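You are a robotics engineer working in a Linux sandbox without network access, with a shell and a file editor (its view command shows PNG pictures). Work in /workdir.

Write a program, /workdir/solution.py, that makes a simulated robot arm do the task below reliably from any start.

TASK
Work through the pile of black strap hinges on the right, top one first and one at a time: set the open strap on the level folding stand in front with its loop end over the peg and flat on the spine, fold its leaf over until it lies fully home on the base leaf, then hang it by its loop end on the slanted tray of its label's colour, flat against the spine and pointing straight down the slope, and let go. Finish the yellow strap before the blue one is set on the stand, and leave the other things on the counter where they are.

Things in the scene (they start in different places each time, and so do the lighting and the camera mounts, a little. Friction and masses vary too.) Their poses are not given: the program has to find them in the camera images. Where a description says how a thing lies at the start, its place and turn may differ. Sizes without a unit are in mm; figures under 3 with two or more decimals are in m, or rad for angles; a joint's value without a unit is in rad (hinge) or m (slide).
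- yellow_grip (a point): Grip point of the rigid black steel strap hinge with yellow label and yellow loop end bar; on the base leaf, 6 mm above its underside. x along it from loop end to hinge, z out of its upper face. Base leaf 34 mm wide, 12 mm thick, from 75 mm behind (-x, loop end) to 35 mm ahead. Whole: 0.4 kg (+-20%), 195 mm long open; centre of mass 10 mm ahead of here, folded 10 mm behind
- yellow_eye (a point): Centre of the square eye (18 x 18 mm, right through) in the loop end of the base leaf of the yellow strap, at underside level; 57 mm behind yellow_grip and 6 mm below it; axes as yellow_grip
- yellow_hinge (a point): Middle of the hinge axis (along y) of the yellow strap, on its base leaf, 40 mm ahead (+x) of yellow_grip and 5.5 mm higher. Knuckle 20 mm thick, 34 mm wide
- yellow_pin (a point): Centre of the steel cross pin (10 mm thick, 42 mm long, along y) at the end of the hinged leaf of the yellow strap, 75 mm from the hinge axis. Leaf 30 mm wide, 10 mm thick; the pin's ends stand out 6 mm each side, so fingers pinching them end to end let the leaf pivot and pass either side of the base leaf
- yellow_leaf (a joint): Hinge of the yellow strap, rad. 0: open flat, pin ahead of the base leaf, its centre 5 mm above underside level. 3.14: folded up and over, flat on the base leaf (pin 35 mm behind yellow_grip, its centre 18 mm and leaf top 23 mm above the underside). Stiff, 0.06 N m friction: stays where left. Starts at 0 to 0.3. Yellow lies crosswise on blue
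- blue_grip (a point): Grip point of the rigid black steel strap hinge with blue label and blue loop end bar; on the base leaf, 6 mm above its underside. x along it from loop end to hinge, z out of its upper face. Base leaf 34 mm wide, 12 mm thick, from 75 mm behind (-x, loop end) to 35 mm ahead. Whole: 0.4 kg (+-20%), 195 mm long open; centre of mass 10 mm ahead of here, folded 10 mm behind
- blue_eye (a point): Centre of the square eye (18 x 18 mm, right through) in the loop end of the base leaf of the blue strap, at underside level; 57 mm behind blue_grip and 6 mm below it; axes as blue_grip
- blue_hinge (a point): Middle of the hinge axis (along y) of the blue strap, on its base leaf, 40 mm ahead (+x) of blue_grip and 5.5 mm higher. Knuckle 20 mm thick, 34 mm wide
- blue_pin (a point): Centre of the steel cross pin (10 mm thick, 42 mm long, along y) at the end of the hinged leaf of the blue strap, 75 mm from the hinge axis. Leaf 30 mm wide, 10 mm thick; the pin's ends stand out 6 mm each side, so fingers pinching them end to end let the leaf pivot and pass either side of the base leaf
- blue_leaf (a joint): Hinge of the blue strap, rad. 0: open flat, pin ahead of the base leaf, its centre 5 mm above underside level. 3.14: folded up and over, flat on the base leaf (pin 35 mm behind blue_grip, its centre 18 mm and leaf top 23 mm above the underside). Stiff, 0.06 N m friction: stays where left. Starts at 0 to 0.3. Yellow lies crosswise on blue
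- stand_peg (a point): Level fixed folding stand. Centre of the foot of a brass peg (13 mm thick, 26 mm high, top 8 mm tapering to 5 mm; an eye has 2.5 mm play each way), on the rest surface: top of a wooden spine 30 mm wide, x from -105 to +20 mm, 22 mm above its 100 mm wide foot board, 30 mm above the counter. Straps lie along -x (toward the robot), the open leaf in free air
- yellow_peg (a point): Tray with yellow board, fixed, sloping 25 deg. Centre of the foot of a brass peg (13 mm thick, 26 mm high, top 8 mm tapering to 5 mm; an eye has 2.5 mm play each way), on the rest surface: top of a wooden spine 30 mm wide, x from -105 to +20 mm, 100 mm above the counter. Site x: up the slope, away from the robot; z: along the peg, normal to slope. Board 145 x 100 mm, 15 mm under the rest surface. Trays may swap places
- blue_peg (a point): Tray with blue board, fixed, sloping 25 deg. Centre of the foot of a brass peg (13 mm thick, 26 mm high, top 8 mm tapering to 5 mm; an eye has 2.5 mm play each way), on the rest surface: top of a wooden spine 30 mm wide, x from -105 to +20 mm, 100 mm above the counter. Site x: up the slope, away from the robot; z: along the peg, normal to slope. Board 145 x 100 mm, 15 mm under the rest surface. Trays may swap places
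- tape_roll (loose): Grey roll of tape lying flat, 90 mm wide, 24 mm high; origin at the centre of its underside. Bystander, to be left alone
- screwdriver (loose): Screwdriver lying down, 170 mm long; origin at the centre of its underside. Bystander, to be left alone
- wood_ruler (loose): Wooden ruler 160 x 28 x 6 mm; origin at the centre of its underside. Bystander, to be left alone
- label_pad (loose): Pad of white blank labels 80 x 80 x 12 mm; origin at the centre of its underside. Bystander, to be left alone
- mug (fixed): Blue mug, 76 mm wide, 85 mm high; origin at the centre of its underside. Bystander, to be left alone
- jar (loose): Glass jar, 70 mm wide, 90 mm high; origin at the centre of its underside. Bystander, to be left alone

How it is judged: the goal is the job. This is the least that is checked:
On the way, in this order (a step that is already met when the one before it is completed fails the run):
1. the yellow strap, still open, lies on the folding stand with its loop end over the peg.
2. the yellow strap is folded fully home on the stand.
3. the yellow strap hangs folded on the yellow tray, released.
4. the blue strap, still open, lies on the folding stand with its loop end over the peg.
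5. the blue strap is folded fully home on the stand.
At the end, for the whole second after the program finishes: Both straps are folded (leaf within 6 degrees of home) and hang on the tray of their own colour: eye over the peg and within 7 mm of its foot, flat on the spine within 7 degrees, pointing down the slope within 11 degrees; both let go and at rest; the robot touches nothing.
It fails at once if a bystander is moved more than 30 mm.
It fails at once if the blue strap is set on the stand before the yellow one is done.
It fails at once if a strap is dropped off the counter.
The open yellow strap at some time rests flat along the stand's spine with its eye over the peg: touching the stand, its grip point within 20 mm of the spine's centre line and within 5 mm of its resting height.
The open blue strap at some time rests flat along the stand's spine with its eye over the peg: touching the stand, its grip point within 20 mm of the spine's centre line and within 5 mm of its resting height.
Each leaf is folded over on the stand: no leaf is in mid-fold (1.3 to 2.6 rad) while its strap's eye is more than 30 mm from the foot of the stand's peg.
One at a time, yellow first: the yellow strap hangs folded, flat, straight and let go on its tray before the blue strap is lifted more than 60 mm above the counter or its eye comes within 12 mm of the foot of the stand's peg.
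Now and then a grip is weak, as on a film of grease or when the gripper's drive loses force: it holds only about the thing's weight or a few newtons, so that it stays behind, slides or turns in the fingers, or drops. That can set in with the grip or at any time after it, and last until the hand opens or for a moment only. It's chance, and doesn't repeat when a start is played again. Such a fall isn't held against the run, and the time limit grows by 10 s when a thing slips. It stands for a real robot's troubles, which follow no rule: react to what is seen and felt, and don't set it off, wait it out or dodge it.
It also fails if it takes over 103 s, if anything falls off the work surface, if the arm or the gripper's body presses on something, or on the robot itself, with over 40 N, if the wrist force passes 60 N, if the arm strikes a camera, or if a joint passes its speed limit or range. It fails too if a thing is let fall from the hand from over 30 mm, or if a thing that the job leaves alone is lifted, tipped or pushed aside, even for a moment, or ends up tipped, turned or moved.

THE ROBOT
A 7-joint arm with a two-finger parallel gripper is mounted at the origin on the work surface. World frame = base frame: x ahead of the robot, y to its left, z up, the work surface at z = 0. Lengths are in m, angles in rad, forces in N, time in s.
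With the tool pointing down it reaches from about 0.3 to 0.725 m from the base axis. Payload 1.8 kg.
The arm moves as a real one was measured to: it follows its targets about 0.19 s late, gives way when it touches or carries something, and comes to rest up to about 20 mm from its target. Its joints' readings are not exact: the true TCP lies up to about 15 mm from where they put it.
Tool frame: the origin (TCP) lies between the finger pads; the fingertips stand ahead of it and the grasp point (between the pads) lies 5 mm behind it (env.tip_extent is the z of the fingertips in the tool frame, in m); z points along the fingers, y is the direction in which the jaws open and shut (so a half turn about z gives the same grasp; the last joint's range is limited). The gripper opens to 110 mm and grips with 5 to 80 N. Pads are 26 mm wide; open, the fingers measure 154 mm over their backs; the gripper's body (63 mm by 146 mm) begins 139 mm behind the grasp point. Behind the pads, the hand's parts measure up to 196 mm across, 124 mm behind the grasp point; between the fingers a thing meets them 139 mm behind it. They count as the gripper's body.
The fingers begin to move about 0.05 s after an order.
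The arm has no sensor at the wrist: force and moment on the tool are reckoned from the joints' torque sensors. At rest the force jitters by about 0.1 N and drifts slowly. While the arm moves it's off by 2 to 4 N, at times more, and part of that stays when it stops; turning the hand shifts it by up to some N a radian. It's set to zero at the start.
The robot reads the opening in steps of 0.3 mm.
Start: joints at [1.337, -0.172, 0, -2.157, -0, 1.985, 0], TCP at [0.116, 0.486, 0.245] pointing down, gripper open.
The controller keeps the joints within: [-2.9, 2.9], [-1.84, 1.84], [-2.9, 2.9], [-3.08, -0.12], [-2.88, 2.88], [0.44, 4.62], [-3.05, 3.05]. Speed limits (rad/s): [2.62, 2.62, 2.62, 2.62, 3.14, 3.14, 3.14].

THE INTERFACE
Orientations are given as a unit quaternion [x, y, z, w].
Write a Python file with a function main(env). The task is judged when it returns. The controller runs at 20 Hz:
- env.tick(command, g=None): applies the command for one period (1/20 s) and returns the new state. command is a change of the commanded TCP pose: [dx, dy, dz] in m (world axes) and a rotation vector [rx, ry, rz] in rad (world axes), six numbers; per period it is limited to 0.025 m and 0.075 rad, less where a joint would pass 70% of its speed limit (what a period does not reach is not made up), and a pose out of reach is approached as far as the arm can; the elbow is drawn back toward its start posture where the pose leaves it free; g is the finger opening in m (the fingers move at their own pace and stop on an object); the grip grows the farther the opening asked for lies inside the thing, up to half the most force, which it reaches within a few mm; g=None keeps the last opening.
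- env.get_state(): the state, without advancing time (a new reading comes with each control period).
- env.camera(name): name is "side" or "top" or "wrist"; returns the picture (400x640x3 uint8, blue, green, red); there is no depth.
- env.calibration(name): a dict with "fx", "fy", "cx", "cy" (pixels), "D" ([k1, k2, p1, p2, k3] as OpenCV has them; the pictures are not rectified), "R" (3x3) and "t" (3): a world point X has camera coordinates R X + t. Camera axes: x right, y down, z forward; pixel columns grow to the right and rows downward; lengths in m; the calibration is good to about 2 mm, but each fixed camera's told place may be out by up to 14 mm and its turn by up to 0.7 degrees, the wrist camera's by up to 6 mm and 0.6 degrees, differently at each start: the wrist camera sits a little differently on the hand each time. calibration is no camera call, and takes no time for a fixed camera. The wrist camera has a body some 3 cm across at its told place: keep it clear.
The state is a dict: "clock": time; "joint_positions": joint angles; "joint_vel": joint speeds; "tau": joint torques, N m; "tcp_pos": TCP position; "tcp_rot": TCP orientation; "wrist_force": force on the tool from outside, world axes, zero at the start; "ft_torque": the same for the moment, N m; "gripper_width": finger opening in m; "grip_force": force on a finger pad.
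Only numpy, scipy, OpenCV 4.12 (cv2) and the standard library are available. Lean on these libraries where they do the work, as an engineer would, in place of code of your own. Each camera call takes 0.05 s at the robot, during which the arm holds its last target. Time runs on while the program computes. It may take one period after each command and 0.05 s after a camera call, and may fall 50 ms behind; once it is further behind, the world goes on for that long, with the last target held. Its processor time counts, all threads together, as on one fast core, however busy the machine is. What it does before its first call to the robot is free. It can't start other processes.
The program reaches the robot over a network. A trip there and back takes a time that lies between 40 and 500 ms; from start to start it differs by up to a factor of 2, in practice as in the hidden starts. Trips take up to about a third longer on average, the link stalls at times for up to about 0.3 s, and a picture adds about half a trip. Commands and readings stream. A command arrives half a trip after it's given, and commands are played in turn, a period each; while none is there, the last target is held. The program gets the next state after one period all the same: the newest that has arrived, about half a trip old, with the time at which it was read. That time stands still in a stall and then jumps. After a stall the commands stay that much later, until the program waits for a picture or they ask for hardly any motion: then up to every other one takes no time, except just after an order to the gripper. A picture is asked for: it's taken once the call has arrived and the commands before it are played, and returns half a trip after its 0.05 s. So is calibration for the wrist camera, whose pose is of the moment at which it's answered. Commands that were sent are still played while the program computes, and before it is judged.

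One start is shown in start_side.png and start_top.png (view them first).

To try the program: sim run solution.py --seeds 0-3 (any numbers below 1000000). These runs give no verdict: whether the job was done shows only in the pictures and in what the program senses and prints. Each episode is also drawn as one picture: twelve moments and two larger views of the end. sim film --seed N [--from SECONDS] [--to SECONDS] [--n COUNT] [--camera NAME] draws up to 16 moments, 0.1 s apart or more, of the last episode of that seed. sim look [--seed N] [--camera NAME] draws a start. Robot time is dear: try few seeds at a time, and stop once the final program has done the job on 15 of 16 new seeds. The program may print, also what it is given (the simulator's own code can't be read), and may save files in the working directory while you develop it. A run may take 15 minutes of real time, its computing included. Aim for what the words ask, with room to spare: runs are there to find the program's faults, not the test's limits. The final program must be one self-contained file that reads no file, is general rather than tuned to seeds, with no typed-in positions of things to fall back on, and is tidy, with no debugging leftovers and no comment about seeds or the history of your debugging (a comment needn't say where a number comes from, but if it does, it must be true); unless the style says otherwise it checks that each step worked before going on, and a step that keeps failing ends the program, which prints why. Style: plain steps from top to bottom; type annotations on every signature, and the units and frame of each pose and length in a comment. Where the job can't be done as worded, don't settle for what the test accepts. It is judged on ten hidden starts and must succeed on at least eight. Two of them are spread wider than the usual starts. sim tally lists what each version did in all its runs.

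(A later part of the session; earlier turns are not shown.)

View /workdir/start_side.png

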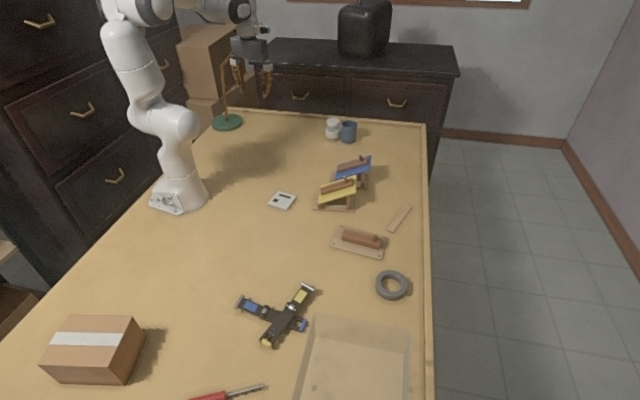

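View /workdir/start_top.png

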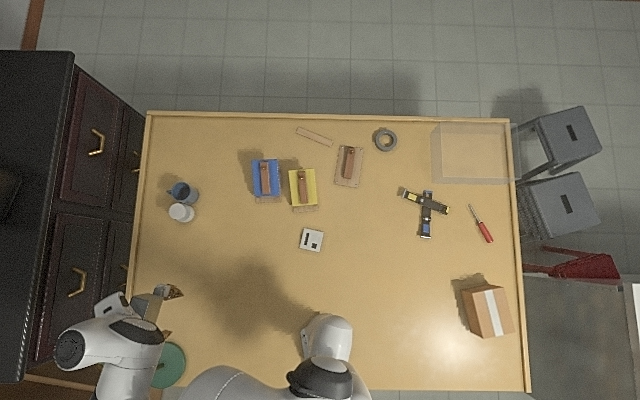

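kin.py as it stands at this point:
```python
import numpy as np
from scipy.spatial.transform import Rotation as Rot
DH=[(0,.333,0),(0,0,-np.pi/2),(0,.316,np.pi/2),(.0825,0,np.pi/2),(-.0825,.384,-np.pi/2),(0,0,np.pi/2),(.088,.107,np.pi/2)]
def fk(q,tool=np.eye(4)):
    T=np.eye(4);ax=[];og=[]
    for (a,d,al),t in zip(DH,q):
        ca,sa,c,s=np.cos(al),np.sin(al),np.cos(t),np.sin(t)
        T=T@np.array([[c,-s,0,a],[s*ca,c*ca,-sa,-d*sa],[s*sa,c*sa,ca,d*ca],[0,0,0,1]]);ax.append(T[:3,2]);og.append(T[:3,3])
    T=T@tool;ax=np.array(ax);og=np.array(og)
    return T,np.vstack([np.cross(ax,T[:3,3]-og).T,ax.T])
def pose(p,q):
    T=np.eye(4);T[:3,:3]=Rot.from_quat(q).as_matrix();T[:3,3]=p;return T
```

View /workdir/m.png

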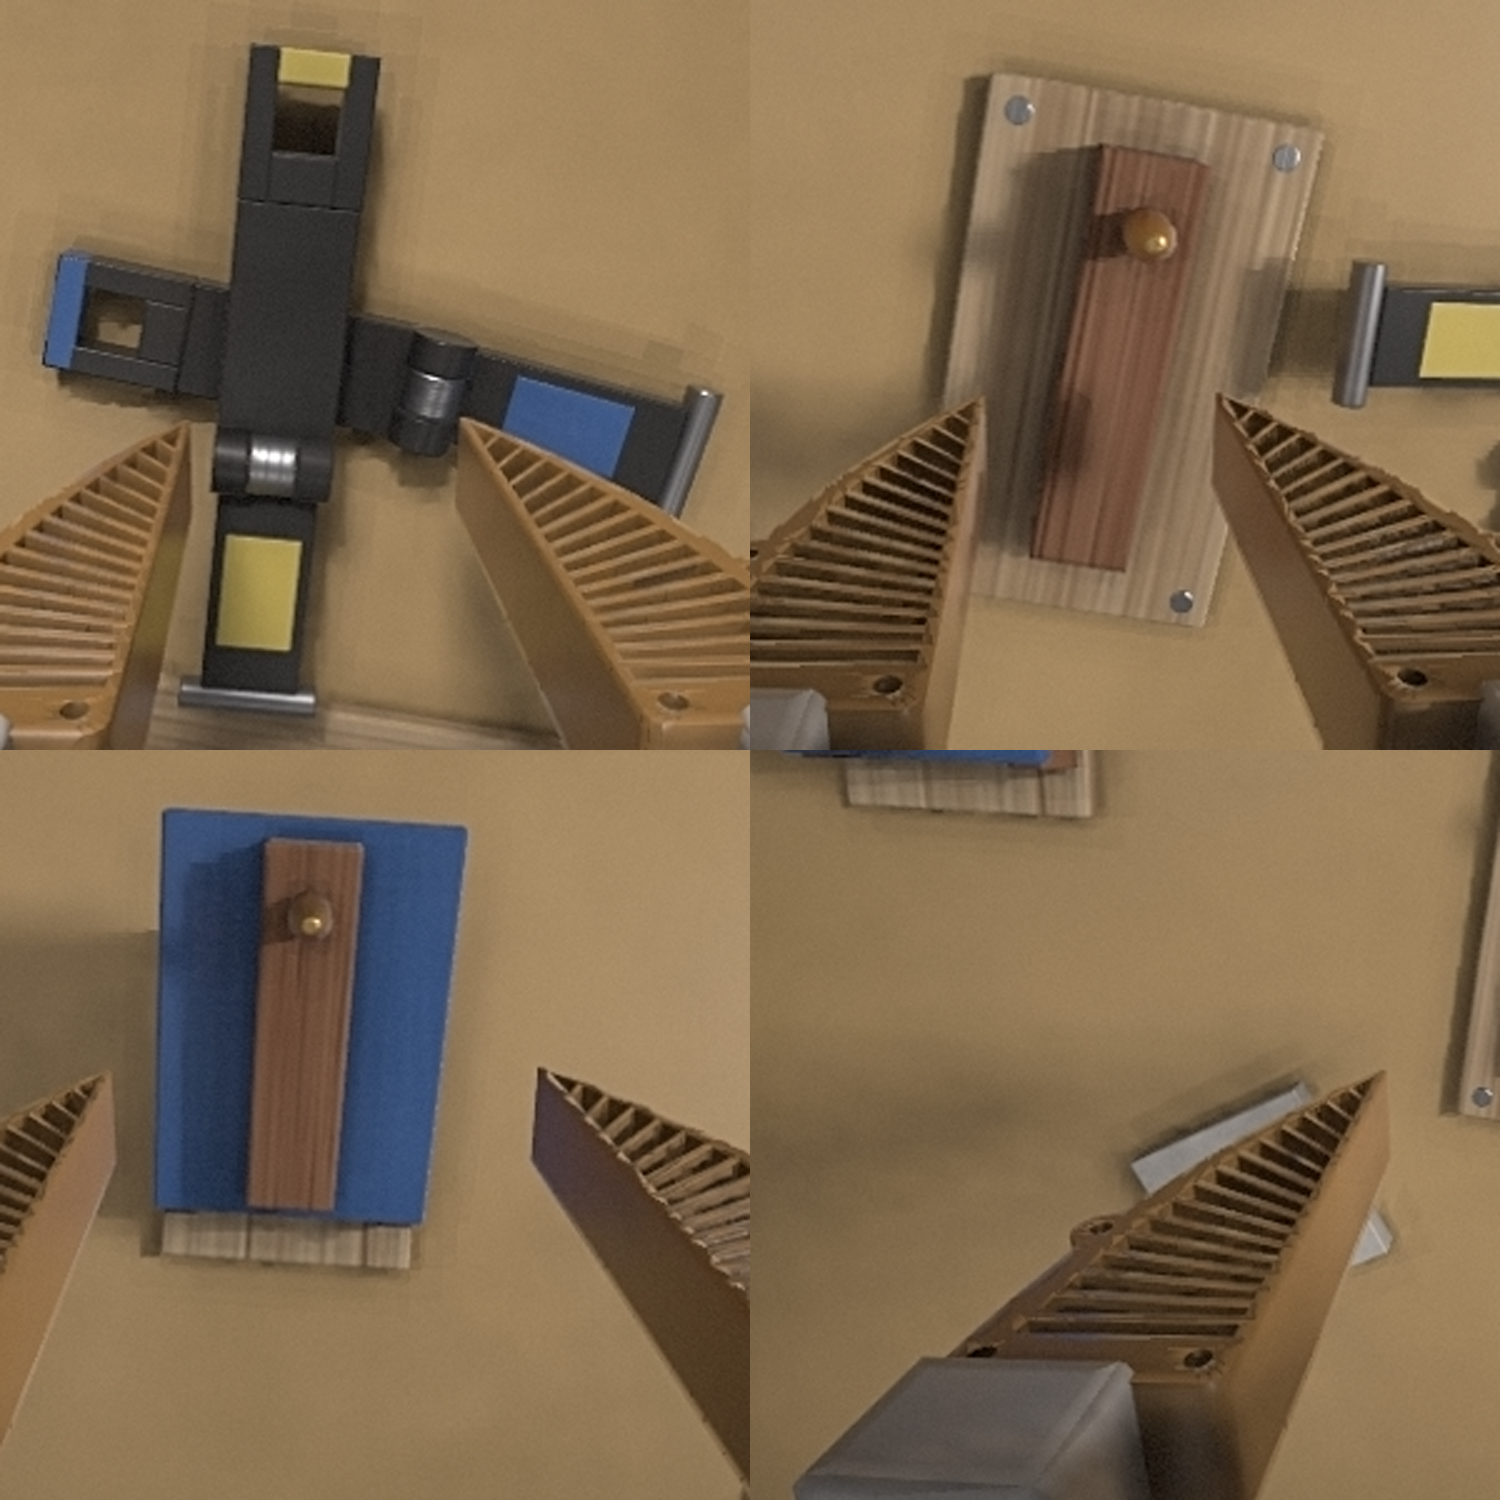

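```bash
cd /workdir; cat > an2.py <<'E'
import pickle,cv2
from kin import *
np.set_printoptions(precision=2,suppress=True,linewidth=200)
log,shots=pickle.load(open('d/probe.pk','rb'))
tool=np.eye(4);tool[2,3]=.2273
q0=np.array([1.337,-0.172,0,-2.157,0,1.985,0])
def emu(k,mode):
    q=log[0][2]['joint_positions'].copy();out=[]
    for P,Q,s in log:
        T,J=fk(q,tool);N=np.eye(7)-np.linalg.pinv(J)@J
        d=q0-q
        if mode==1: d=d*np.array([0,0,1,0,0,0,0])
        if mode==2: d=d*np.array([0,1,1,1,1,1,0])
        if mode==3: d=d*np.array([0,0,1,0,1,0,0])
        q=q+k*N@d
        for it in range(2):
            T,J=fk(q,tool)
            e=np.r_[P-T[:3,3],(Rot.from_quat(Q)*Rot.from_matrix(T[:3,:3]).inv()).as_rotvec()]
            q=q+np.linalg.pinv(J)@e
        out.append(q)
    return np.array(out)
qm=np.array([l[2]['joint_positions'] for l in log])
idx=[54,98,128,170,200,240,270,320,350,400,450,500,580]
print(qm[idx,2])
for mode in (0,1,2,3):
  for k in (.02,.03,.04,.05,.1):
    print(mode,k,emu(k,mode)[idx,2])
for i in range(190,300,5): print(i,log[i][2]['clock'],qm[i])
E
python3 an2.py
```

```text
[-0.16 -0.24 -0.13 -0.2  -0.12 -0.16 -0.09 -0.14 -0.09 -0.06 -0.04 -0.03 -0.03]
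0 0.02 [-0.29 -0.53 -0.48 -0.69 -0.69 -0.82 -0.73 -0.91 -0.89 -0.88 -0.88 -0.88 -0.87]
0 0.03 [-0.3  -0.54 -0.48 -0.7  -0.69 -0.82 -0.71 -0.89 -0.88 -0.88 -0.88 -0.88 -0.87]
0 0.04 [-0.3  -0.55 -0.48 -0.71 -0.69 -0.82 -0.7  -0.89 -0.87 -0.87 -0.88 -0.88 -0.87]
0 0.05 [-0.31 -0.55 -0.47 -0.71 -0.69 -0.82 -0.7  -0.88 -0.87 -0.87 -0.88 -0.88 -0.87]
0 0.1 [-0.32 -0.56 -0.47 -0.72 -0.68 -0.82 -0.68 -0.88 -0.87 -0.87 -0.88 -0.88 -0.88]
1 0.02 [-0.17 -0.28 -0.18 -0.25 -0.19 -0.23 -0.17 -0.22 -0.17 -0.1  -0.06 -0.04 -0.02]
1 0.03 [-0.14 -0.21 -0.11 -0.18 -0.11 -0.15 -0.1  -0.14 -0.09 -0.05 -0.02 -0.01 -0.  ]
1 0.04 [-0.12 -0.17 -0.07 -0.13 -0.07 -0.11 -0.06 -0.11 -0.06 -0.02 -0.01 -0.   -0.  ]
1 0.05 [-0.09 -0.14 -0.05 -0.11 -0.05 -0.08 -0.04 -0.08 -0.04 -0.01 -0.   -0.   -0.  ]
1 0.1 [-0.04 -0.05 -0.   -0.04 -0.01 -0.03 -0.01 -0.03 -0.01 -0.    0.   -0.   -0.  ]
2 0.02 [-0.17 -0.28 -0.17 -0.25 -0.18 -0.22 -0.16 -0.2  -0.14 -0.08 -0.05 -0.03 -0.01]
2 0.03 [-0.14 -0.22 -0.11 -0.17 -0.11 -0.15 -0.09 -0.13 -0.08 -0.03 -0.01 -0.01 -0.  ]
2 0.04 [-0.11 -0.18 -0.07 -0.13 -0.07 -0.1  -0.06 -0.09 -0.05 -0.02 -0.   -0.   -0.  ]
2 0.05 [-0.09 -0.15 -0.05 -0.1  -0.05 -0.08 -0.04 -0.07 -0.03 -0.01  0.   -0.   -0.  ]
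2 0.1 [-0.03 -0.07 -0.01 -0.04 -0.01 -0.02 -0.01 -0.03 -0.   -0.    0.   -0.   -0.  ]
3 0.02 [-0.17 -0.28 -0.18 -0.25 -0.19 -0.23 -0.17 -0.21 -0.15 -0.09 -0.05 -0.03 -0.01]
3 0.03 [-0.14 -0.23 -0.12 -0.18 -0.11 -0.15 -0.09 -0.14 -0.08 -0.04 -0.02 -0.01 -0.  ]
3 0.04 [-0.11 -0.19 -0.08 -0.14 -0.07 -0.11 -0.06 -0.1  -0.05 -0.02 -0.   -0.   -0.  ]
3 0.05 [-0.09 -0.15 -0.05 -0.11 -0.05 -0.08 -0.04 -0.07 -0.03 -0.01 -0.   -0.   -0.  ]
3 0.1 [-0.03 -0.08 -0.01 -0.04 -0.01 -0.03 -0.01 -0.03 -0.01 -0.    0.   -0.   -0.  ]
190 11.3083 [ 0.04  0.09 -0.14 -2.33 -0.    2.42 -0.09]
195 11.575 [ 0.02  0.09 -0.13 -2.32 -0.    2.42 -0.09]
200 11.8167 [ 0.01  0.09 -0.12 -2.32 -0.    2.42 -0.09]
205 12.5417 [ 0.    0.09 -0.11 -2.32 -0.    2.42 -0.09]
210 12.7917 [-0.02  0.09 -0.11 -2.32 -0.    2.42 -0.12]
215 13.0417 [-0.12  0.06 -0.16 -2.29 -0.    2.38 -0.26]
220 13.3 [-0.22  0.03 -0.21 -2.24 -0.    2.31 -0.4 ]
225 13.55 [-0.23  0.03 -0.21 -2.23 -0.    2.29 -0.42]
230 13.7917 [-0.23  0.03 -0.2  -2.23 -0.    2.29 -0.42]
235 14.025 [-0.25  0.03 -0.18 -2.23 -0.    2.29 -0.42]
240 14.7083 [-0.27  0.03 -0.16 -2.23 -0.    2.29 -0.42]
245 14.9833 [-0.28  0.05 -0.15 -2.23  0.01  2.3  -0.42]
250 15.25 [-0.28  0.16 -0.13 -2.22  0.02  2.39 -0.42]
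255 15.4917 [-0.29  0.21 -0.12 -2.2   0.03  2.41 -0.42]
260 15.7417 [-0.3   0.21 -0.11 -2.19  0.03  2.41 -0.42]
265 15.9917 [-0.31  0.21 -0.1  -2.19  0.03  2.41 -0.42]
270 16.7333 [-0.32  0.21 -0.09 -2.19  0.03  2.41 -0.42]
275 16.9667 [-0.32  0.21 -0.09 -2.19  0.03  2.41 -0.41]
280 17.225 [-0.32  0.21 -0.09 -2.19  0.03  2.41 -0.29]
285 17.45 [-0.32  0.21 -0.09 -2.19  0.03  2.41 -0.11]
290 17.7417 [-0.31  0.21 -0.1  -2.19  0.03  2.41  0.22]
295 17.9667 [-0.29  0.21 -0.11 -2.19  0.03  2.41  0.51]
```

```bash
cd /workdir; which gcc cc; python3 -c "import matplotlib"; cat > probe2.py <<'E'
import numpy as np, cv2, pickle, time
from scipy.spatial.transform import Rotation as Rot
def main(env):
    s=env.get_state()
    P=s['tcp_pos'].copy(); Q=Rot.from_quat(s['tcp_rot']); log=[];shots=[]
    def down(yaw,pitch=0): return Rot.from_euler('z',yaw)*Rot.from_euler('y',-pitch)*Rot.from_euler('x',np.pi)
    def tick(p,q,g=None):
        nonlocal P,Q
        s=env.tick(np.r_[p-P,(q*Q.inv()).as_rotvec()],g);P=p;Q=q;log.append((P,Q.as_quat(),s));return s
    def go(p,q,g=None,w=20):
        p=np.array(p,float);p0,q0=P,Q;rv=(q*q0.inv()).as_rotvec()
        n=int(max(np.linalg.norm(p-p0)/0.012,np.linalg.norm(rv)/0.04,10))
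        for i in range(1,n+1):
            u=(1-np.cos(np.pi*i/n))/2;tick(p0+(p-p0)*u,Rot.from_rotvec(rv*u)*q0,g)
        for i in range(w): s=tick(P,Q,g)
    def shot():
        t=env.get_state()['clock'];im=env.camera('wrist');t1=env.get_state()['clock'];k=env.calibration('wrist');s=env.get_state();shots.append((im,k,s));print(t,t1,s['clock'])
    go([.3,.35,.27],down(.6),w=1)
    go([.5,0,.22],down(0),w=10)
    rng=np.random.default_rng(0)
    w=rng.uniform(.8,3.5,(3,6));ph=rng.uniform(0,6,(3,6));A=np.array([.015]*3+[.06]*3)
    for i in range(400):
        d=A*np.sin(w*i*.05+ph).sum(0)*min(1,i/20,(399-i)/20)
        tick(np.array([.5,0,.22])+d[:3],Rot.from_rotvec(d[3:])*down(0))
    go(P,Q,w=5);shot()
    pickle.dump((log,shots),open('d/probe2.pk','wb'))
E
sim run probe2.py --seeds 1
```

```text
seed 1: ran (25.55 s)
  peaks (forces smoothed over 0.04 s; joint_speed as a share of its limit): {'wrist_N': 2.28, 'joint_speed': 0.4}
  printed:
    23.8417 24.075 24.2
seed 1 drawn, picture: /workdir/pics/film_4_1.png
1 run
which: no gcc in (/usr/local/sbin:/usr/local/bin:/usr/sbin:/usr/bin:/sbin:/bin)
which: no cc in (/usr/local/sbin:/usr/local/bin:/usr/sbin:/usr/bin:/sbin:/bin)
Traceback (most recent call last):
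  File "<string>", line 1, in <module>
    import matplotlib
ModuleNotFoundError: No module named 'matplotlib'
```

```bash
cd /workdir; cat > ident.py <<'E'
import pickle,cv2
from kin import *
from scipy.optimize import least_squares
np.set_printoptions(precision=3,suppress=True,linewidth=200)
tool=np.eye(4);tool[2,3]=.2273
mass=[4.97,.647,3.23,3.59,1.23,1.67,.735+1.0]
com=[[.004,.002,-.05],[-.003,-.029,.003],[.0275,.039,-.0665],[-.053,.104,.027],[-.012,.041,-.038],[.06,-.014,-.0105],[.005,0,.01]]
In=[.02,.02,.03,.025,.025,.004,.01]
def Mq(q):
    T=np.eye(4);ax=[];og=[];M=np.zeros((7,7))
    for i,((a,d,al),t) in enumerate(zip(DH,q)):
        ca,sa,c,s=np.cos(al),np.sin(al),np.cos(t),np.sin(t)
        T=T@np.array([[c,-s,0,a],[s*ca,c*ca,-sa,-d*sa],[s*sa,c*sa,ca,d*ca],[0,0,0,1]]);ax.append(T[:3,2]);og.append(T[:3,3])
        p=T[:3,:3]@com[i]+T[:3,3];Jv=np.cross(ax,p-np.array(og));Jw=np.array(ax)
        M[:i+1,:i+1]+=mass[i]*Jv@Jv.T+In[i]*Jw@Jw.T
    return M
def emu(log,k=.025):
    q=log[0][2]['joint_positions'].copy();out=[]
    for P,Q,s in log:
        T,J=fk(q,tool);N=np.eye(7)-np.linalg.pinv(J)@J
        q=q-k*N[:,2]*q[2]
        for it in range(2):
            T,J=fk(q,tool)
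            q=q+np.linalg.pinv(J)@np.r_[P-T[:3,3],(Rot.from_quat(Q)*Rot.from_matrix(T[:3,:3]).inv()).as_rotvec()]
        out.append(q)
    return np.array(out)
if __name__=='__main__':
    log,_=pickle.load(open('d/probe2.pk','rb'))
    c=np.array([l[2]['clock'] for l in log]);qm=np.array([l[2]['joint_positions'] for l in log]);print((c-.05*np.arange(len(c)))[::6])
    qd=emu(log);dt=.01;ts=np.arange(0,c[-1],dt)
    qi=np.array([np.interp(ts,c,qm[:,j]) for j in range(7)]).T
    Js=[fk(q)[1] for q in qi];Ms=[Mq(q) for q in qi]
    names='Kq Dq Kx Dx f arm bias t0'.split();sz=[7,7,2,2,7,2,7,1]
    x0=np.r_[np.log([40,30,50,25,35,25,10, 4,6,5,5,3,2,1, 750,15,37,2, 1,1,1,1,.6,.6,.3,.3,.1]),np.zeros(7),.05]
    def sim(X):
        B=len(X);E=np.exp(X);Kq,Dq,Kx,Dx,f,arm,_,_=np.split(E,np.cumsum(sz)[:-1],1);bias=X[:,-8:-1];t0=X[:,-1]
        Kx=np.repeat(Kx,3,1);Dx=np.repeat(Dx,3,1);arm=np.repeat(arm,[4,3],1);I=np.eye(7)
        q=np.tile(qm[0],(B,1));v=0*q;out=[];fr=0*q
        for t,J,M in zip(ts,Js,Ms):
            u=np.clip((t-t0)/.05-1,0,len(qd)-1.001);i=u.astype(int);r=qd[i]+(qd[i+1]-qd[i])*(u-i)[:,None]
            e=r-q;tau=Kq*e+((e@J.T)*Kx)@J+bias
            MM=M+arm[:,:,None]*I;A=MM+dt*(Dq[:,:,None]*I+(J.T*Dx[:,None,:])@J)
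            g=f/np.maximum(abs(v),2e-4)
            for it in range(3):
                vn=np.linalg.solve(A+dt*g[:,:,None]*I,((MM@v[:,:,None])[:,:,0]+dt*tau)[:,:,None])[:,:,0];g=f/np.maximum(abs(vn),2e-4)
            v=vn;q=q+dt*v;out.append(q)
        out=np.array(out);i=np.clip((c/dt).round().astype(int),0,len(ts)-1)
        return (out[i]-qm[:,None]).transpose(1,0,2).reshape(B,-1)*1e3
    def res(x): return np.r_[sim(x[None])[0],10*(x-x0)]
    def jac(x):
        R=sim(np.vstack([x,x+.01*np.eye(len(x))]));return np.vstack([((R[1:]-R[0])/.01).T,10*np.eye(len(x))])
    print('rms0',sim(x0[None])[0].reshape(-1,7).std(0))
    r=least_squares(res,x0,jac,max_nfev=25,loss='soft_l1',f_scale=4)
    x=r.x;print('rms',sim(x[None])[0].reshape(-1,7).std(0))
    for n,v in zip(names,np.split(x,np.cumsum(sz)[:-1])): print(n,v if n in('bias','t0') else np.exp(v))
E
OMP_NUM_THREADS=1 python3 ident.py
```

```text
[ 0.    -0.017 -0.     0.    -0.033 -0.033 -0.008 -0.008 -0.    -0.008 -0.008 -0.008  0.    -0.008  0.    -0.008 -0.008 -0.008 -0.017 -0.017  0.    -0.008 -0.008 -0.008 -0.008  0.    -0.008 -0.017
  0.    -0.017 -0.008 -0.008 -0.017 -0.017 -0.008 -0.008 -0.008 -0.008 -0.017 -0.008  0.    -0.008 -0.008  0.    -0.    -0.008 -0.008 -0.017  0.    -0.    -0.025  0.    -0.067  0.     0.    -0.008
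  0.    -0.008 -0.    -0.008  0.    -0.008 -0.008 -0.    -0.    -0.008 -0.017 -0.017 -0.008 -0.008 -0.008 -0.008  0.    -0.008 -0.017 -0.008 -0.008 -0.008 -0.008 -0.008]
rms0 [49.917 60.428 44.728 73.124 21.052 52.873 26.098]
rms [36.228  4.631 35.537  5.8   11.33   6.296  8.558]
Kq [28.435 23.703 31.409 17.462 34.311  8.358  6.683]
Dq [0.054 4.805 0.133 4.076 7.575 1.092 1.131]
Kx [228.183   8.09 ]
Dx [38.416  1.313]
f [0.004 1.011 0.007 0.633 0.382 0.3   0.312]
arm [0.159 0.065]
bias [-0.536  0.588  0.613 -0.457  0.275  0.074 -0.003]
t0 [0.124]
```

```bash
cd /workdir; cat > an3.py <<'E'
from ident import *
log,_=pickle.load(open('d/probe2.pk','rb'))
qm=np.array([l[2]['joint_positions'] for l in log]);qd=emu(log)
for i in range(0,len(log)-6,12): print(i,qm[i+6],qd[i])
E
python3 an3.py
```

```text
0 [ 1.337 -0.166 -0.002 -2.157  0.     1.985  0.   ] [ 1.335 -0.168 -0.001 -2.159 -0.     1.985  0.002]
12 [ 1.137 -0.263 -0.142 -2.213 -0.027  1.959  0.193] [ 1.131 -0.306 -0.141 -2.241 -0.045  1.936  0.245]
24 [ 1.03  -0.292 -0.177 -2.226 -0.038  1.944  0.278] [ 1.023 -0.331 -0.186 -2.253 -0.064  1.927  0.303]
36 [ 0.77  -0.359 -0.32  -2.321 -0.117  1.961  0.234] [ 0.792 -0.389 -0.362 -2.347 -0.147  1.976  0.227]
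48 [ 0.52  -0.244 -0.459 -2.267 -0.122  2.047  0.113] [ 0.586 -0.206 -0.532 -2.221 -0.116  2.041  0.095]
60 [ 0.43  -0.186 -0.404 -2.227 -0.092  2.051  0.091] [ 0.503 -0.174 -0.481 -2.202 -0.09   2.046  0.07 ]
72 [ 0.339 -0.223 -0.324 -2.253 -0.082  2.082  0.089] [ 0.424 -0.282 -0.409 -2.291 -0.107  2.098  0.116]
84 [ 0.258 -0.154 -0.316 -2.129 -0.021  1.927  0.037] [ 0.361 -0.072 -0.42  -2.037 -0.004  1.864  0.006]
96 [ 0.218  0.016 -0.246 -2.002 -0.01   1.899  0.035] [ 0.319 -0.02  -0.349 -2.033 -0.002  1.913  0.053]
108 [ 0.167 -0.24  -0.226 -2.316  0.057  2.203 -0.013] [ 0.263 -0.306 -0.325 -2.375  0.034  2.241 -0.021]
120 [ 0.146 -0.243 -0.216 -2.275  0.064  2.091 -0.149] [ 0.243 -0.189 -0.307 -2.201  0.027  2.035 -0.156]
132 [ 0.144 -0.027 -0.127 -2.053 -0.029  1.878 -0.037] [ 0.241 -0.011 -0.221 -2.015 -0.055  1.829 -0.002]
144 [ 0.142 -0.161 -0.087 -2.255 -0.035  2.124  0.128] [ 0.224 -0.229 -0.164 -2.322 -0.084  2.157  0.18 ]
156 [ 0.132 -0.243 -0.075 -2.379 -0.091  2.288  0.088] [ 0.205 -0.215 -0.15  -2.339 -0.135  2.264  0.074]
168 [ 0.124 -0.014 -0.053 -2.1   -0.165  1.986  0.006] [ 0.192  0.032 -0.125 -2.032 -0.18   1.92  -0.022]
180 [ 0.09  -0.07  -0.053 -2.159 -0.089  1.98   0.019] [ 0.158 -0.152 -0.123 -2.237 -0.089  2.009  0.051]
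192 [ 0.083 -0.345 -0.051 -2.427  0.008  2.235  0.043] [ 0.152 -0.366 -0.108 -2.446 -0.011  2.261  0.087]
204 [ 0.083 -0.129 -0.039 -2.13   0.01   2.035  0.043] [ 0.145 -0.046 -0.107 -2.026  0.009  1.966  0.038]
216 [ 0.028  0.076 -0.067 -1.931  0.084  1.842 -0.004] [ 0.076  0.048 -0.13  -1.953  0.106  1.827 -0.039]
228 [-0.004 -0.267 -0.081 -2.364  0.158  2.138 -0.115] [ 0.038 -0.35  -0.121 -2.448  0.155  2.186 -0.133]
240 [-0.008 -0.364 -0.007 -2.392  0.06   2.176 -0.067] [ 0.008 -0.304 -0.021 -2.315  0.02   2.128 -0.028]
252 [-0.049  0.035  0.008 -1.882 -0.007  1.799  0.052] [-0.026  0.09  -0.023 -1.798 -0.018  1.729  0.074]
264 [-0.077 -0.003 -0.009 -2.051 -0.002  1.98   0.046] [-0.052 -0.095 -0.034 -2.159  0.008  2.027  0.023]
276 [-0.039 -0.31   0.066 -2.513 -0.069  2.348  0.007] [-0.014 -0.348  0.049 -2.548 -0.107  2.374  0.016]
288 [-0.015 -0.187  0.109 -2.248 -0.089  2.052  0.023] [ 0.012 -0.11   0.083 -2.155 -0.089  1.988  0.045]
300 [-0.033  0.021  0.042 -1.961  0.018  1.844  0.027] [-0.027  0.023  0.028 -1.944  0.035  1.821  0.025]
312 [-0.033 -0.149  0.038 -2.271  0.021  2.204 -0.001] [-0.021 -0.217  0.035 -2.354 -0.001  2.259 -0.016]
324 [-0.009 -0.223  0.064 -2.408 -0.028  2.3   -0.001] [ 0.    -0.205  0.057 -2.362 -0.039  2.238 -0.012]
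336 [-0.01  -0.095  0.018 -2.132  0.025  1.92  -0.032] [-0.018 -0.054  0.009 -2.06   0.046  1.845 -0.068]
348 [-0.022 -0.123 -0.003 -2.106  0.018  1.939 -0.06 ] [-0.029 -0.184  0.006 -2.171 -0.007  1.986 -0.073]
360 [-0.022 -0.212  0.044 -2.271 -0.059  2.196  0.034] [-0.024 -0.213  0.054 -2.276 -0.085  2.213  0.082]
372 [-0.021 -0.107  0.043 -2.14   0.031  2.009  0.113] [-0.02  -0.067  0.032 -2.075  0.053  1.937  0.123]
384 [-0.021 -0.107  0.006 -2.117  0.07   1.882  0.039] [-0.032 -0.17   0.006 -2.172  0.068  1.889 -0.007]
396 [-0.027 -0.268 -0.019 -2.332  0.034  2.151 -0.094] [-0.044 -0.288 -0.018 -2.364  0.021  2.199 -0.131]
408 [-0.042 -0.128 -0.048 -2.216  0.099  2.174 -0.096] [-0.058 -0.057 -0.043 -2.117  0.118  2.098 -0.075]
420 [-0.047  0.006 -0.038 -2.023  0.118  1.91  -0.013] [-0.048 -0.009 -0.023 -2.018  0.092  1.866  0.023]
432 [-0.017 -0.217  0.022 -2.287 -0.033  2.045 -0.   ] [-0.014 -0.298  0.03  -2.382 -0.067  2.106  0.017]
444 [-0.013 -0.28   0.031 -2.444 -0.076  2.281 -0.   ] [-0.003 -0.223  0.025 -2.382 -0.07   2.268  0.001]
456 [-0.007 -0.105  0.031 -2.188 -0.028  2.088  0.003] [ 0.005 -0.094  0.021 -2.147 -0.018  2.03   0.023]
468 [-0.007 -0.129  0.01  -2.189 -0.013  2.07   0.003] [-0.004 -0.154  0.004 -2.203  0.001  2.049 -0.   ]
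```

```bash
cd /workdir; python3 - <<'E'
s=open('ident.py').read()
s=s.replace("qd=emu(log);dt","import sys;qd=emu(log,float(sys.argv[1]));dt").replace(";print((c-.05*np.arange(len(c)))[::6])","")
open('ident.py','w').write(s)
E
for k in .033 .04 .045 .05; do (OMP_NUM_THREADS=1 python3 ident.py $k > o$k.txt &) ; done; sleep 100; tail -n 20 o.0*.txt
```

```text
==> o.033.txt <==
rms0 [25.041 60.048 23.223 73.166 17.989 52.91  25.898]
rms [12.469  4.488 12.84   5.524  4.676  6.018  4.042]
Kq [38.463 25.461 37.959 14.26  37.741  7.689  9.069]
Dq [0.336 4.865 0.522 3.205 5.649 0.847 1.237]
Kx [237.718  10.704]
Dx [36.785  1.605]
f [0.118 1.051 0.126 0.565 0.667 0.308 0.446]
arm [0.045 0.04 ]
bias [-0.022  0.522  0.347 -0.386  0.201  0.084  0.013]
t0 [0.141]

==> o.04.txt <==
rms0 [17.44  59.912 18.503 73.184 17.974 52.927 26.672]
rms [5.512 4.226 6.061 5.615 2.49  6.464 2.299]
Kq [40.446 32.807 39.246 22.912 31.419 16.513 11.039]
Dq [4.369 6.821 7.253 5.238 3.634 1.882 1.516]
Kx [277.007  12.468]
Dx [29.27   1.996]
f [1.012 1.243 0.689 0.911 0.724 0.507 0.513]
arm [0.189 0.066]
bias [ 0.256  0.569 -0.032 -0.461  0.148  0.207  0.06 ]
t0 [0.143]

==> o.045.txt <==
rms0 [22.409 59.866 23.579 73.193 18.595 52.937 27.399]
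rms [7.184 4.35  7.051 5.92  3.596 6.653 2.891]
Kq [20.391 31.591 28.208 27.277 38.802 23.793 13.838]
Dq [5.077 7.15  8.678 6.132 4.291 2.737 2.038]
Kx [356.746  18.883]
Dx [31.14   2.877]
f [1.024 1.27  0.822 1.155 0.976 0.704 0.663]
arm [0.214 0.076]
bias [ 0.123  0.682 -0.019 -0.584  0.162  0.313  0.102]
t0 [0.149]

==> o.05.txt <==
rms0 [30.63  59.845 31.162 73.199 19.384 52.942 28.143]
rms [8.813 4.297 8.279 5.897 4.49  6.701 3.544]
Kq [ 9.012 29.752 18.445 24.523 27.463 20.684 11.031]
Dq [4.348 6.699 8.234 5.615 3.108 2.34  1.955]
Kx [360.177  20.155]
Dx [34.101  3.081]
f [0.838 1.284 0.596 1.047 0.783 0.653 0.57 ]
arm [0.204 0.063]
bias [-0.032  0.681 -0.07  -0.581  0.124  0.276  0.104]
t0 [0.147]
```

```bash
cd /workdir; cat > probe3.py <<'E'
import numpy as np, pickle, time
from scipy.spatial.transform import Rotation as Rot
def main(env):
    k=env.calibration('wrist');s=env.get_state();R=Rot.from_quat(s['tcp_rot']).as_matrix()
    print(s['clock'],k['fx'],k['cx'],k['cy'],k['D'][0],np.round(R.T@(-k['R'].T@k['t']-s['tcp_pos']),4),Rot.from_matrix(k['R']@R).as_rotvec().round(4),s['tcp_pos'].round(4))
    c=env.calibration('top')
    pickle.dump((env.camera('top'),c),open('d/top_%.4f.pk'%c['fx'],'wb'))
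E
sim run probe3.py --seeds 0-15 | grep -v -e peaks -e printed -e drawn; ls d
cat > an4.py <<'E'
import pickle,glob,cv2,numpy as np
out=[]
for f in sorted(glob.glob('d/top_*')):
    im,c=pickle.load(open(f,'rb'))
    X,Y=np.meshgrid(np.arange(.85,.25,-.003),np.arange(.65,-.65,-.003),indexing='ij')
    P=np.stack([X,Y,0*X+.03],-1)@c['R'].T+c['t'];u=P[...,:2]/P[...,2:];u=u*(1+c['D'][0]*(u**2).sum(-1,keepdims=True))
    out.append(cv2.remap(im,(u*c['fx']+[c['cx'],c['cy']]).astype('f4'),None,cv2.INTER_CUBIC))
out+=[0*out[0]]*2
cv2.imwrite('m.png',np.vstack([np.hstack(out[i:i+3]) for i in range(0,18,3)]))
E
python3 an4.py
```

View /workdir/m.png

```text
seed 0: ran (1.77 s)
    0.0833 359.5175133106557 320.9938025325124 200.50643586208753 -0.06279719836177107 [ 0.0851 -0.0105 -0.2068] [ 0.2004  0.2024 -1.5622] [0.1157 0.4858 0.2418]
seed 1: ran (1.64 s)
    0.0667 359.5175133106557 320.9938025325124 200.50643586208753 -0.06279719836177107 [ 0.0851 -0.0105 -0.2068] [ 0.2004  0.2024 -1.5622] [0.1157 0.4858 0.2418]
seed 2: ran (1.81 s)
    0.1833 359.5175133106557 320.9938025325124 200.50643586208753 -0.06279719836177107 [ 0.0851 -0.0105 -0.2068] [ 0.2004  0.2024 -1.5622] [0.1157 0.4858 0.2418]
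seed 3: ran (1.71 s)
    0.075 359.5175133106557 320.9938025325124 200.50643586208753 -0.06279719836177107 [ 0.0851 -0.0105 -0.2068] [ 0.2004  0.2024 -1.5622] [0.1157 0.4858 0.2418]
seed 4: ran (1.69 s)
    0.075 359.5175133106557 320.9938025325124 200.50643586208753 -0.06279719836177107 [ 0.0851 -0.0105 -0.2068] [ 0.2004  0.2024 -1.5622] [0.1157 0.4858 0.2418]
seed 5: ran (1.89 s)
    0.0583 359.5175133106557 320.9938025325124 200.50643586208753 -0.06279719836177107 [ 0.0851 -0.0105 -0.2068] [ 0.2004  0.2024 -1.5622] [0.1157 0.4858 0.2418]
seed 6: ran (1.63 s)
    0.05 359.5175133106557 320.9938025325124 200.50643586208753 -0.06279719836177107 [ 0.0851 -0.0105 -0.2068] [ 0.2004  0.2024 -1.5622] [0.1157 0.4858 0.2418]
seed 7: ran (1.67 s)
    0.0583 359.5175133106557 320.9938025325124 200.50643586208753 -0.06279719836177107 [ 0.0851 -0.0105 -0.2068] [ 0.2004  0.2024 -1.5622] [0.1157 0.4858 0.2418]
seed 8: ran (1.75 s)
    0.1 359.5175133106557 320.9938025325124 200.50643586208753 -0.06279719836177107 [ 0.0851 -0.0105 -0.2068] [ 0.2004  0.2024 -1.5622] [0.1157 0.4858 0.2418]
seed 9: ran (1.67 s)
    0.0667 359.5175133106557 320.9938025325124 200.50643586208753 -0.06279719836177107 [ 0.0851 -0.0105 -0.2068] [ 0.2004  0.2024 -1.5622] [0.1157 0.4858 0.2418]
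seed 10: ran (1.57 s)
    0.0417 359.5175133106557 320.9938025325124 200.50643586208753 -0.06279719836177107 [ 0.0851 -0.0105 -0.2068] [ 0.2004  0.2024 -1.5622] [0.1157 0.4858 0.2418]
seed 11: ran (1.64 s)
    0.0667 359.5175133106557 320.9938025325124 200.50643586208753 -0.06279719836177107 [ 0.0851 -0.0105 -0.2068] [ 0.2004  0.2024 -1.5622] [0.1157 0.4858 0.2418]
seed 12: ran (1.64 s)
    0.05 359.5175133106557 320.9938025325124 200.50643586208753 -0.06279719836177107 [ 0.0851 -0.0105 -0.2068] [ 0.2004  0.2024 -1.5622] [0.1157 0.4858 0.2418]
seed 13: ran (1.64 s)
    0.0583 359.5175133106557 320.9938025325124 200.50643586208753 -0.06279719836177107 [ 0.0851 -0.0105 -0.2068] [ 0.2004  0.2024 -1.5622] [0.1157 0.4858 0.2418]
seed 14: ran (1.57 s)
    0.05 359.5175133106557 320.9938025325124 200.50643586208753 -0.06279719836177107 [ 0.0851 -0.0105 -0.2068] [ 0.2004  0.2024 -1.5622] [0.1157 0.4858 0.2418]
seed 15: ran (1.74 s)
    0.0917 359.5175133106557 320.9938025325124 200.50643586208753 -0.06279719836177107 [ 0.0851 -0.0105 -0.2068] [ 0.2004  0.2024 -1.5622] [0.1157 0.4858 0.2418]
16 run
p_side.png
p_top.png
p_wrist.png
probe.pk
probe2.pk
q_0.png
q_1.png
q_2.png
q_3.png
q_4.png
q_5.png
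q_6.png
q_7.png
top_315.9534.pk
Traceback (most recent call last):
  File "/workdir/an4.py", line 9, in <module>
    cv2.imwrite('m.png',np.vstack([np.hstack(out[i:i+3]) for i in range(0,18,3)]))
                                   ~~~~~~~~~^^^^^^^^^^^^
ValueError: need at least one array to concatenate
```

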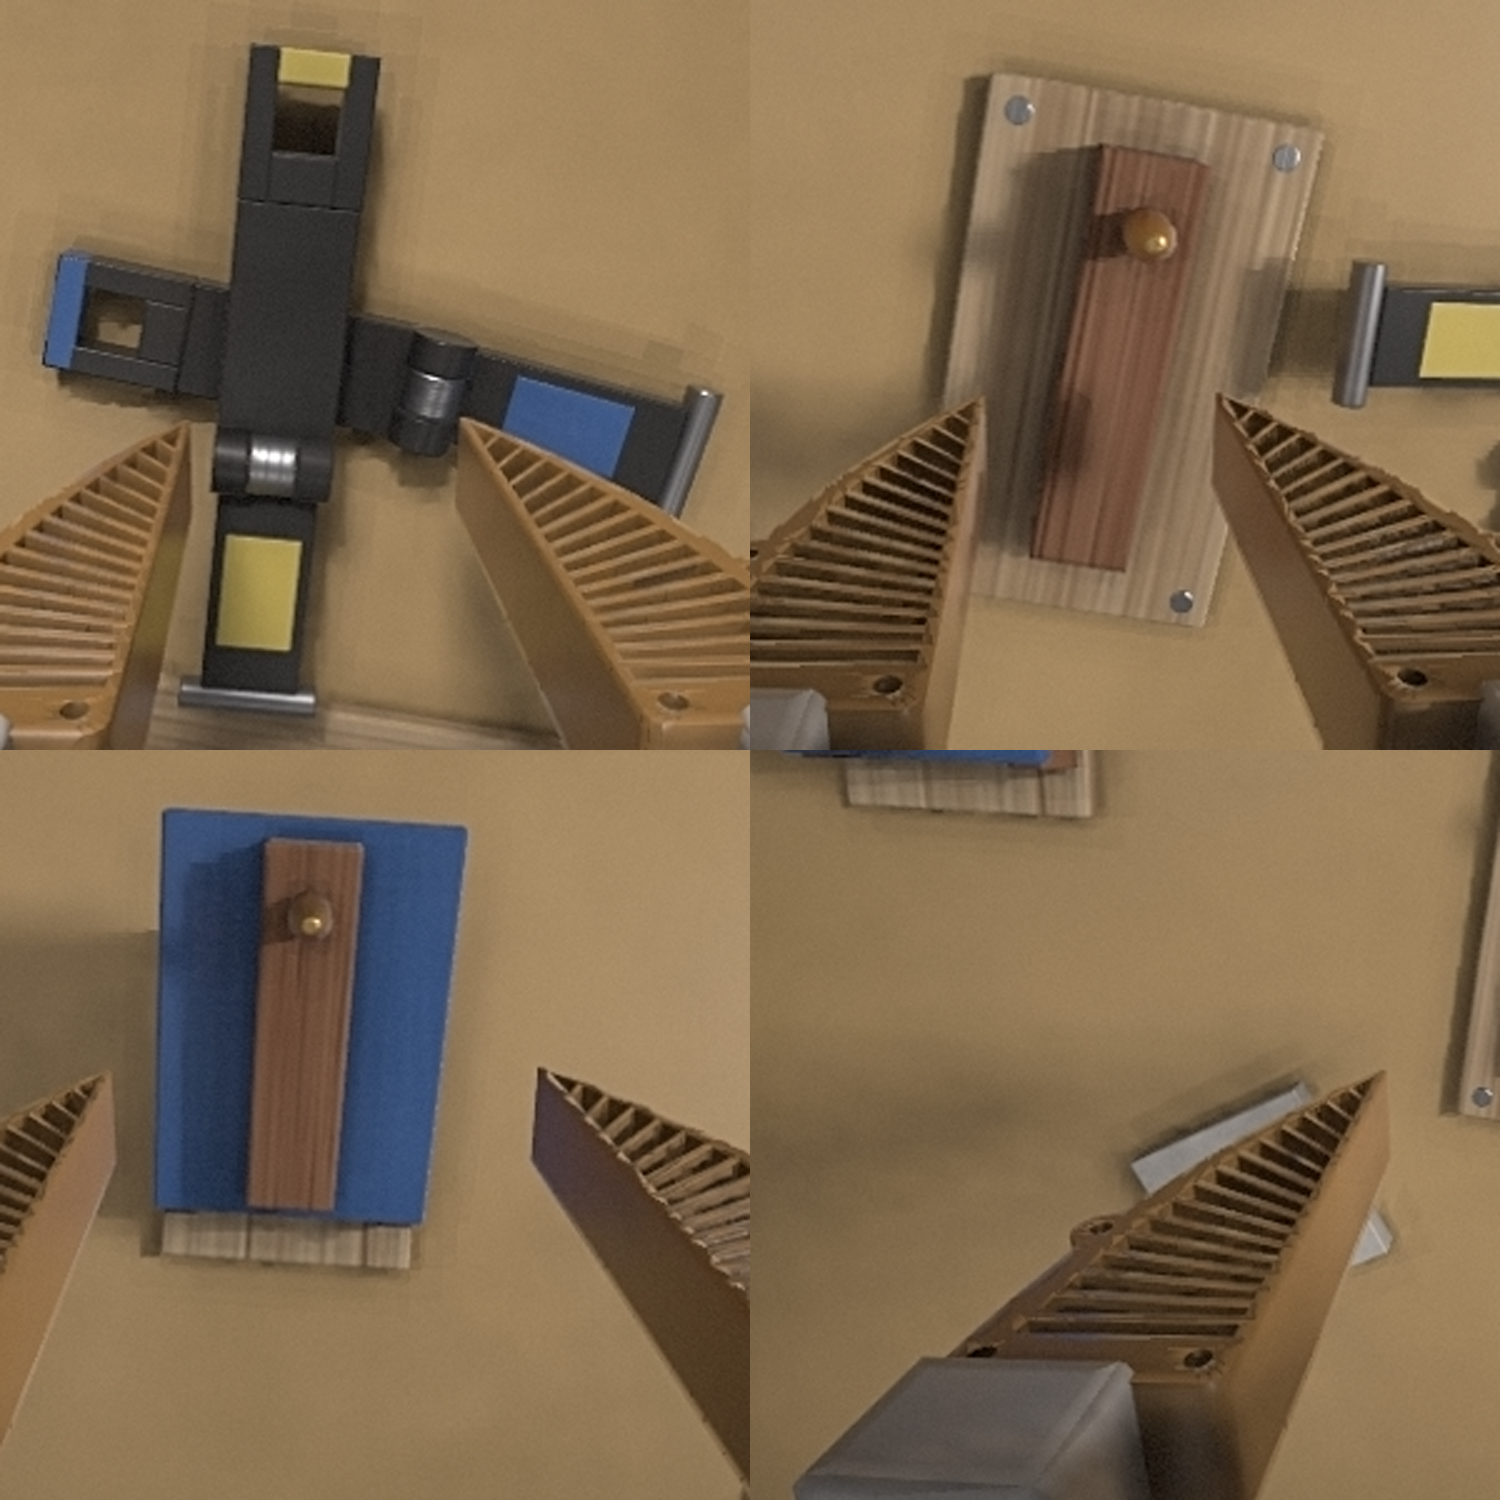

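```bash
cd /workdir; cat > fake.py <<'E'
from ident import *
class Fake:
    def __init__(s,seed,lagn=3):
        r=np.random.default_rng(seed);s.q=np.array([1.337,-0.1655,0,-2.157,0,1.985,0]);s.qd=s.q.copy();s.v=0*s.q
        s.f=np.array([1.0,1.25,.72,.95,.75,.55,.53])*r.uniform(.8,1.2,7);s.b=np.array([.2,.58,0,-.48,.15,.22,.06])+r.normal(0,.12,7)
        s.T=fk(s.q,tool)[0];s.pipe=[np.zeros(6)]*lagn;s.t=0;s.load=0;s.hist=[]
    def get_state(s):
        T=fk(s.q,tool)[0];return dict(clock=s.t,joint_positions=s.q.copy(),joint_vel=s.v.copy(),tcp_pos=T[:3,3],tcp_rot=Rot.from_matrix(T[:3,:3]).as_quat(),gripper_width=.11,grip_force=0,wrist_force=np.zeros(3))
    def tick(s,c,g=None):
        s.pipe.append(np.array(c));c=s.pipe.pop(0)
        s.T[:3,3]+=c[:3];s.T[:3,:3]=Rot.from_rotvec(c[3:]).as_matrix()@s.T[:3,:3]
        q=s.qd;T,J=fk(q,tool);q=q-.04*(np.eye(7)-np.linalg.pinv(J)@J)[:,2]*q[2]
        for i in range(2):
            T,J=fk(q,tool);q=q+np.linalg.pinv(J)@np.r_[s.T[:3,3]-T[:3,3],Rot.from_matrix(s.T[:3,:3]@T[:3,:3].T).as_rotvec()]
        J=fk(s.q)[1];Jt=fk(s.q,tool)[1];M=Mq(s.q)+np.diag([.19]*4+[.066]*3);dt=.01
        K=np.diag([40,32,42,24,33,18,11.])+J.T@np.diag([290]*3+[13]*3)@J;A=M+dt*(np.diag([4.4,6.8,7.3,5.3,3.6,2,1.6])+J.T@np.diag([29]*3+[2]*3)@J)
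        for i in range(5):
            tau=K@(s.qd+(q-s.qd)*(i+1)/5-s.q)+s.b-Jt[2]*s.load;g=s.f/np.maximum(abs(s.v),1e-3)
            for it in range(6):
                v=np.linalg.solve(A+dt*np.diag(g),M@s.v+dt*tau);g=s.f/np.maximum(abs(v),2e-4)
            s.v=v;s.q=s.q+dt*v
        s.qd=q;s.t+=.05;return s.get_state()
E
cat > ctl.py <<'E'
from kin import *
from collections import deque
tool=np.eye(4);tool[2,3]=.2273
KQ=np.diag([40,32,42,24,33,18,11.]);KX=np.diag([290.]*3+[13]*3)
F=np.array([1.0,1.25,.72,.95,.75,.55,.53]);B=np.array([.2,.58,0,-.48,.15,.22,.06])
def diff(a,b): return np.r_[a[:3,3]-b[:3,3],Rot.from_matrix(a[:3,:3]@b[:3,:3].T).as_rotvec()]
def add(a,d):
    T=a.copy();T[:3,3]+=d[:3];T[:3,:3]=Rot.from_rotvec(d[3:]).as_matrix()@a[:3,:3];return T
def down(p,yaw=0,pitch=0): return pose(p,(Rot.from_euler('z',yaw)*Rot.from_euler('y',-pitch)*Rot.from_euler('x',np.pi)).as_quat())
class Arm:
    ki=.07;fs=.9;sig=.001;lag=8;lead=0.
    def __init__(s,env):
        s.env=env;s.s=env.get_state();s.ref=s.tcp();s.cmd=s.ref.copy();s.q=s.s['joint_positions'].copy();s.trim=np.zeros(6);s.sl=np.zeros(7);s.past=deque([s.ref]*12,12);s.load=0;s.log=[]
    def tcp(s): return pose(s.s['tcp_pos'],s.s['tcp_rot'])
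    def step(s,T,g=None):
        s.past.append(T);s.ref=T
        e=diff(s.past[-s.lag],s.tcp());v=diff(s.past[-s.lag+2],s.past[0])
        w=1/(1+((np.linalg.norm(v[:3])+.2*np.linalg.norm(v[3:]))/.01)**2)
        s.trim+=s.ki*w*e
        aim=add(T,s.trim);Tq,J=fk(s.q,tool);Jp=np.linalg.pinv(J)
        dq=Jp@diff(aim,Tq)-.04*(np.eye(7)-Jp@J)[:,2]*s.q[2];s.q=s.q+dq
        s.sl=np.clip(s.sl+dq/s.sig,-1,1)
        Jf=fk(s.q)[1];off=J@np.linalg.solve(KQ+Jf.T@KX@Jf,s.fs*F*s.sl-B+J[2]*s.load)+s.lead*J@dq
        d=diff(add(aim,off),s.cmd);d*=min(1,.024/(np.linalg.norm(d[:3])+1e-9),.072/(np.linalg.norm(d[3:])+1e-9))
        s.cmd=add(s.cmd,d);s.s=s.env.tick(d,g);s.log.append((s.cmd[:3,3].copy(),Rot.from_matrix(s.cmd[:3,:3]).as_quat(),s.s,T))
    def move(s,T,g=None,v=.3):
        a=s.ref;d=diff(T,a);n=int(max(np.linalg.norm(d[:3])/v*20,np.linalg.norm(d[3:])/.042,np.sqrt(np.linalg.norm(d[:3])*6/1.2)*20,4))
        for i in range(1,n+1): s.step(add(a,d*(1-np.cos(np.pi*i/n))/2),g)
    def hold(s,n):
        out=[]
        for i in range(n): s.step(s.ref);out.append(diff(s.tcp(),s.ref))
        return np.array(out)
SEQ=[down([.5,.25,.25]),down([.5,-.05,.15]),down([.5,-.25,.07],-1.3),down([.505,-.245,.025],-1.3),down([.505,-.245,.1],-1.3),down([.47,-.05,.09]),down([.5,-.048,.075]),down([.5,-.048,.04]),down([.38,-.05,.09]),down([.382,-.046,.04]),down([.5,.25,.16],0,.436),down([.525,.253,.15],0,.436)]
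E
cat > tune.py <<'E'
from ctl import *
from fake import Fake
import itertools,multiprocessing as mp
def run(p):
    E=[]
    for seed in range(4):
        a=Arm(Fake(seed,2+seed%3));a.ki,a.fs,a.sig,a.lead=p
        for T in SEQ: a.move(T);E.append(a.hold(26))
    E=np.array(E);n=np.linalg.norm(E[...,:3],axis=-1)*1e3
    return f'{p} mean {n.mean(0)[[5,7,9,13,17,25]]} p90 {np.percentile(n,90,0)[[5,7,9,13,17,25]]} rot {np.degrees(np.linalg.norm(E[:,13,3:],axis=-1)).mean():.2f}'
np.set_printoptions(precision=1)
with mp.Pool(4) as P:
    for r in P.imap(run,[(0,0,1,0),(.08,0,1,0)]+list(itertools.product([0,.05,.1],[.7,.9],[.0005,.002],[0,1]))): print(r)
E
OMP_NUM_THREADS=1 python3 tune.py
```

```text
(0, 0, 1, 0) mean [9.5 8.1 7.5 7.2 7.1 7. ] p90 [14.3 12.1 11.3 10.7 10.4 10.1] rot 1.40
(0.08, 0, 1, 0) mean [8.1 7.4 7.2 6.3 4.5 2.5] p90 [15.4 13.4 12.5 11.3  8.3  4.2] rot 1.52
(0, 0.7, 0.0005, 0) mean [5.4 4.7 4.2 3.8 3.8 3.6] p90 [8.  7.3 6.8 6.5 6.1 5.8] rot 0.64
(0, 0.7, 0.0005, 1) mean [5.5 4.9 4.4 4.1 4.  3.8] p90 [8.7 8.1 7.8 7.3 7.  6.9] rot 0.62
(0, 0.7, 0.002, 0) mean [5.4 4.7 4.1 3.7 3.7 3.7] p90 [8.  7.4 6.8 6.6 6.5 6.4] rot 0.60
(0, 0.7, 0.002, 1) mean [5.5 4.9 4.4 4.1 4.2 4. ] p90 [9.  8.2 8.  7.9 7.8 7.7] rot 0.60
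(0, 0.9, 0.0005, 0) mean [4.8 4.4 4.  3.7 3.6 3.4] p90 [7.2 7.5 7.3 6.8 6.7 6.6] rot 0.46
(0, 0.9, 0.0005, 1) mean [5.4 4.9 4.5 4.1 4.  3.7] p90 [9.4 9.  8.6 8.  7.9 7.8] rot 0.44
(0, 0.9, 0.002, 0) mean [4.8 4.5 4.1 3.8 3.8 3.7] p90 [7.4 7.7 7.5 7.3 7.3 7.3] rot 0.43
(0, 0.9, 0.002, 1) mean [5.5 5.  4.6 4.4 4.4 4.2] p90 [9.6 9.2 9.1 8.9 8.9 8.7] rot 0.44
(0.05, 0.7, 0.0005, 0) mean [4.9 4.4 4.  3.1 2.2 1.7] p90 [7.7 7.3 6.7 5.5 3.9 2.6] rot 0.50
(0.05, 0.7, 0.0005, 1) mean [5.1 4.7 4.5 3.2 2.2 1.7] p90 [8.9 7.3 7.  5.6 3.5 3. ] rot 0.48
(0.05, 0.7, 0.002, 0) mean [4.9 4.4 4.1 3.7 2.9 1.7] p90 [8.3 7.3 6.8 6.2 4.9 3.1] rot 0.52
(0.05, 0.7, 0.002, 1) mean [5.1 4.8 4.6 3.9 2.6 1.9] p90 [9.2 7.2 6.6 6.4 4.8 3.1] rot 0.50
(0.05, 0.9, 0.0005, 0) mean [4.5 4.3 4.  2.6 1.8 1.4] p90 [7.1 7.1 7.3 5.2 3.1 2.7] rot 0.31
(0.05, 0.9, 0.0005, 1) mean [5.1 4.7 4.4 2.6 1.8 1.6] p90 [8.4 8.2 7.9 5.3 3.2 2.5] rot 0.30
(0.05, 0.9, 0.002, 0) mean [4.7 4.6 4.4 3.9 2.7 2. ] p90 [7.2 7.4 7.5 7.  4.8 3.9] rot 0.34
(0.05, 0.9, 0.002, 1) mean [5.4 5.1 5.  4.1 2.5 2.3] p90 [8.8 8.4 8.4 7.2 4.1 4.9] rot 0.34
(0.1, 0.7, 0.0005, 0) mean [4.9 4.4 4.  3.  2.4 1.8] p90 [7.9 7.3 6.4 5.2 3.7 4.1] rot 0.50
(0.1, 0.7, 0.0005, 1) mean [4.9 4.7 4.4 2.9 2.5 1.7] p90 [8.3 7.7 6.6 4.9 4.  3.6] rot 0.47
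(0.1, 0.7, 0.002, 0) mean [4.7 4.3 4.1 3.4 2.5 2.2] p90 [7.6 7.3 6.7 5.7 3.8 4.6] rot 0.53
(0.1, 0.7, 0.002, 1) mean [4.7 4.6 4.5 3.3 2.4 2.2] p90 [8.5 7.7 7.3 5.7 3.9 4.4] rot 0.50
(0.1, 0.9, 0.0005, 0) mean [4.6 4.4 4.  2.4 2.1 1.6] p90 [7.6 8.3 6.7 4.  3.5 3.1] rot 0.26
(0.1, 0.9, 0.0005, 1) mean [4.9 4.6 4.2 2.6 2.2 1.7] p90 [8.1 8.  6.8 3.9 4.  3.7] rot 0.26
(0.1, 0.9, 0.002, 0) mean [4.4 4.4 4.2 3.2 2.2 2.7] p90 [6.4 7.2 6.8 6.  4.  5.6] rot 0.30
(0.1, 0.9, 0.002, 1) mean [5.  4.8 4.7 3.1 2.5 2.8] p90 [8.4 8.3 8.  5.8 4.7 6.3] rot 0.31
```

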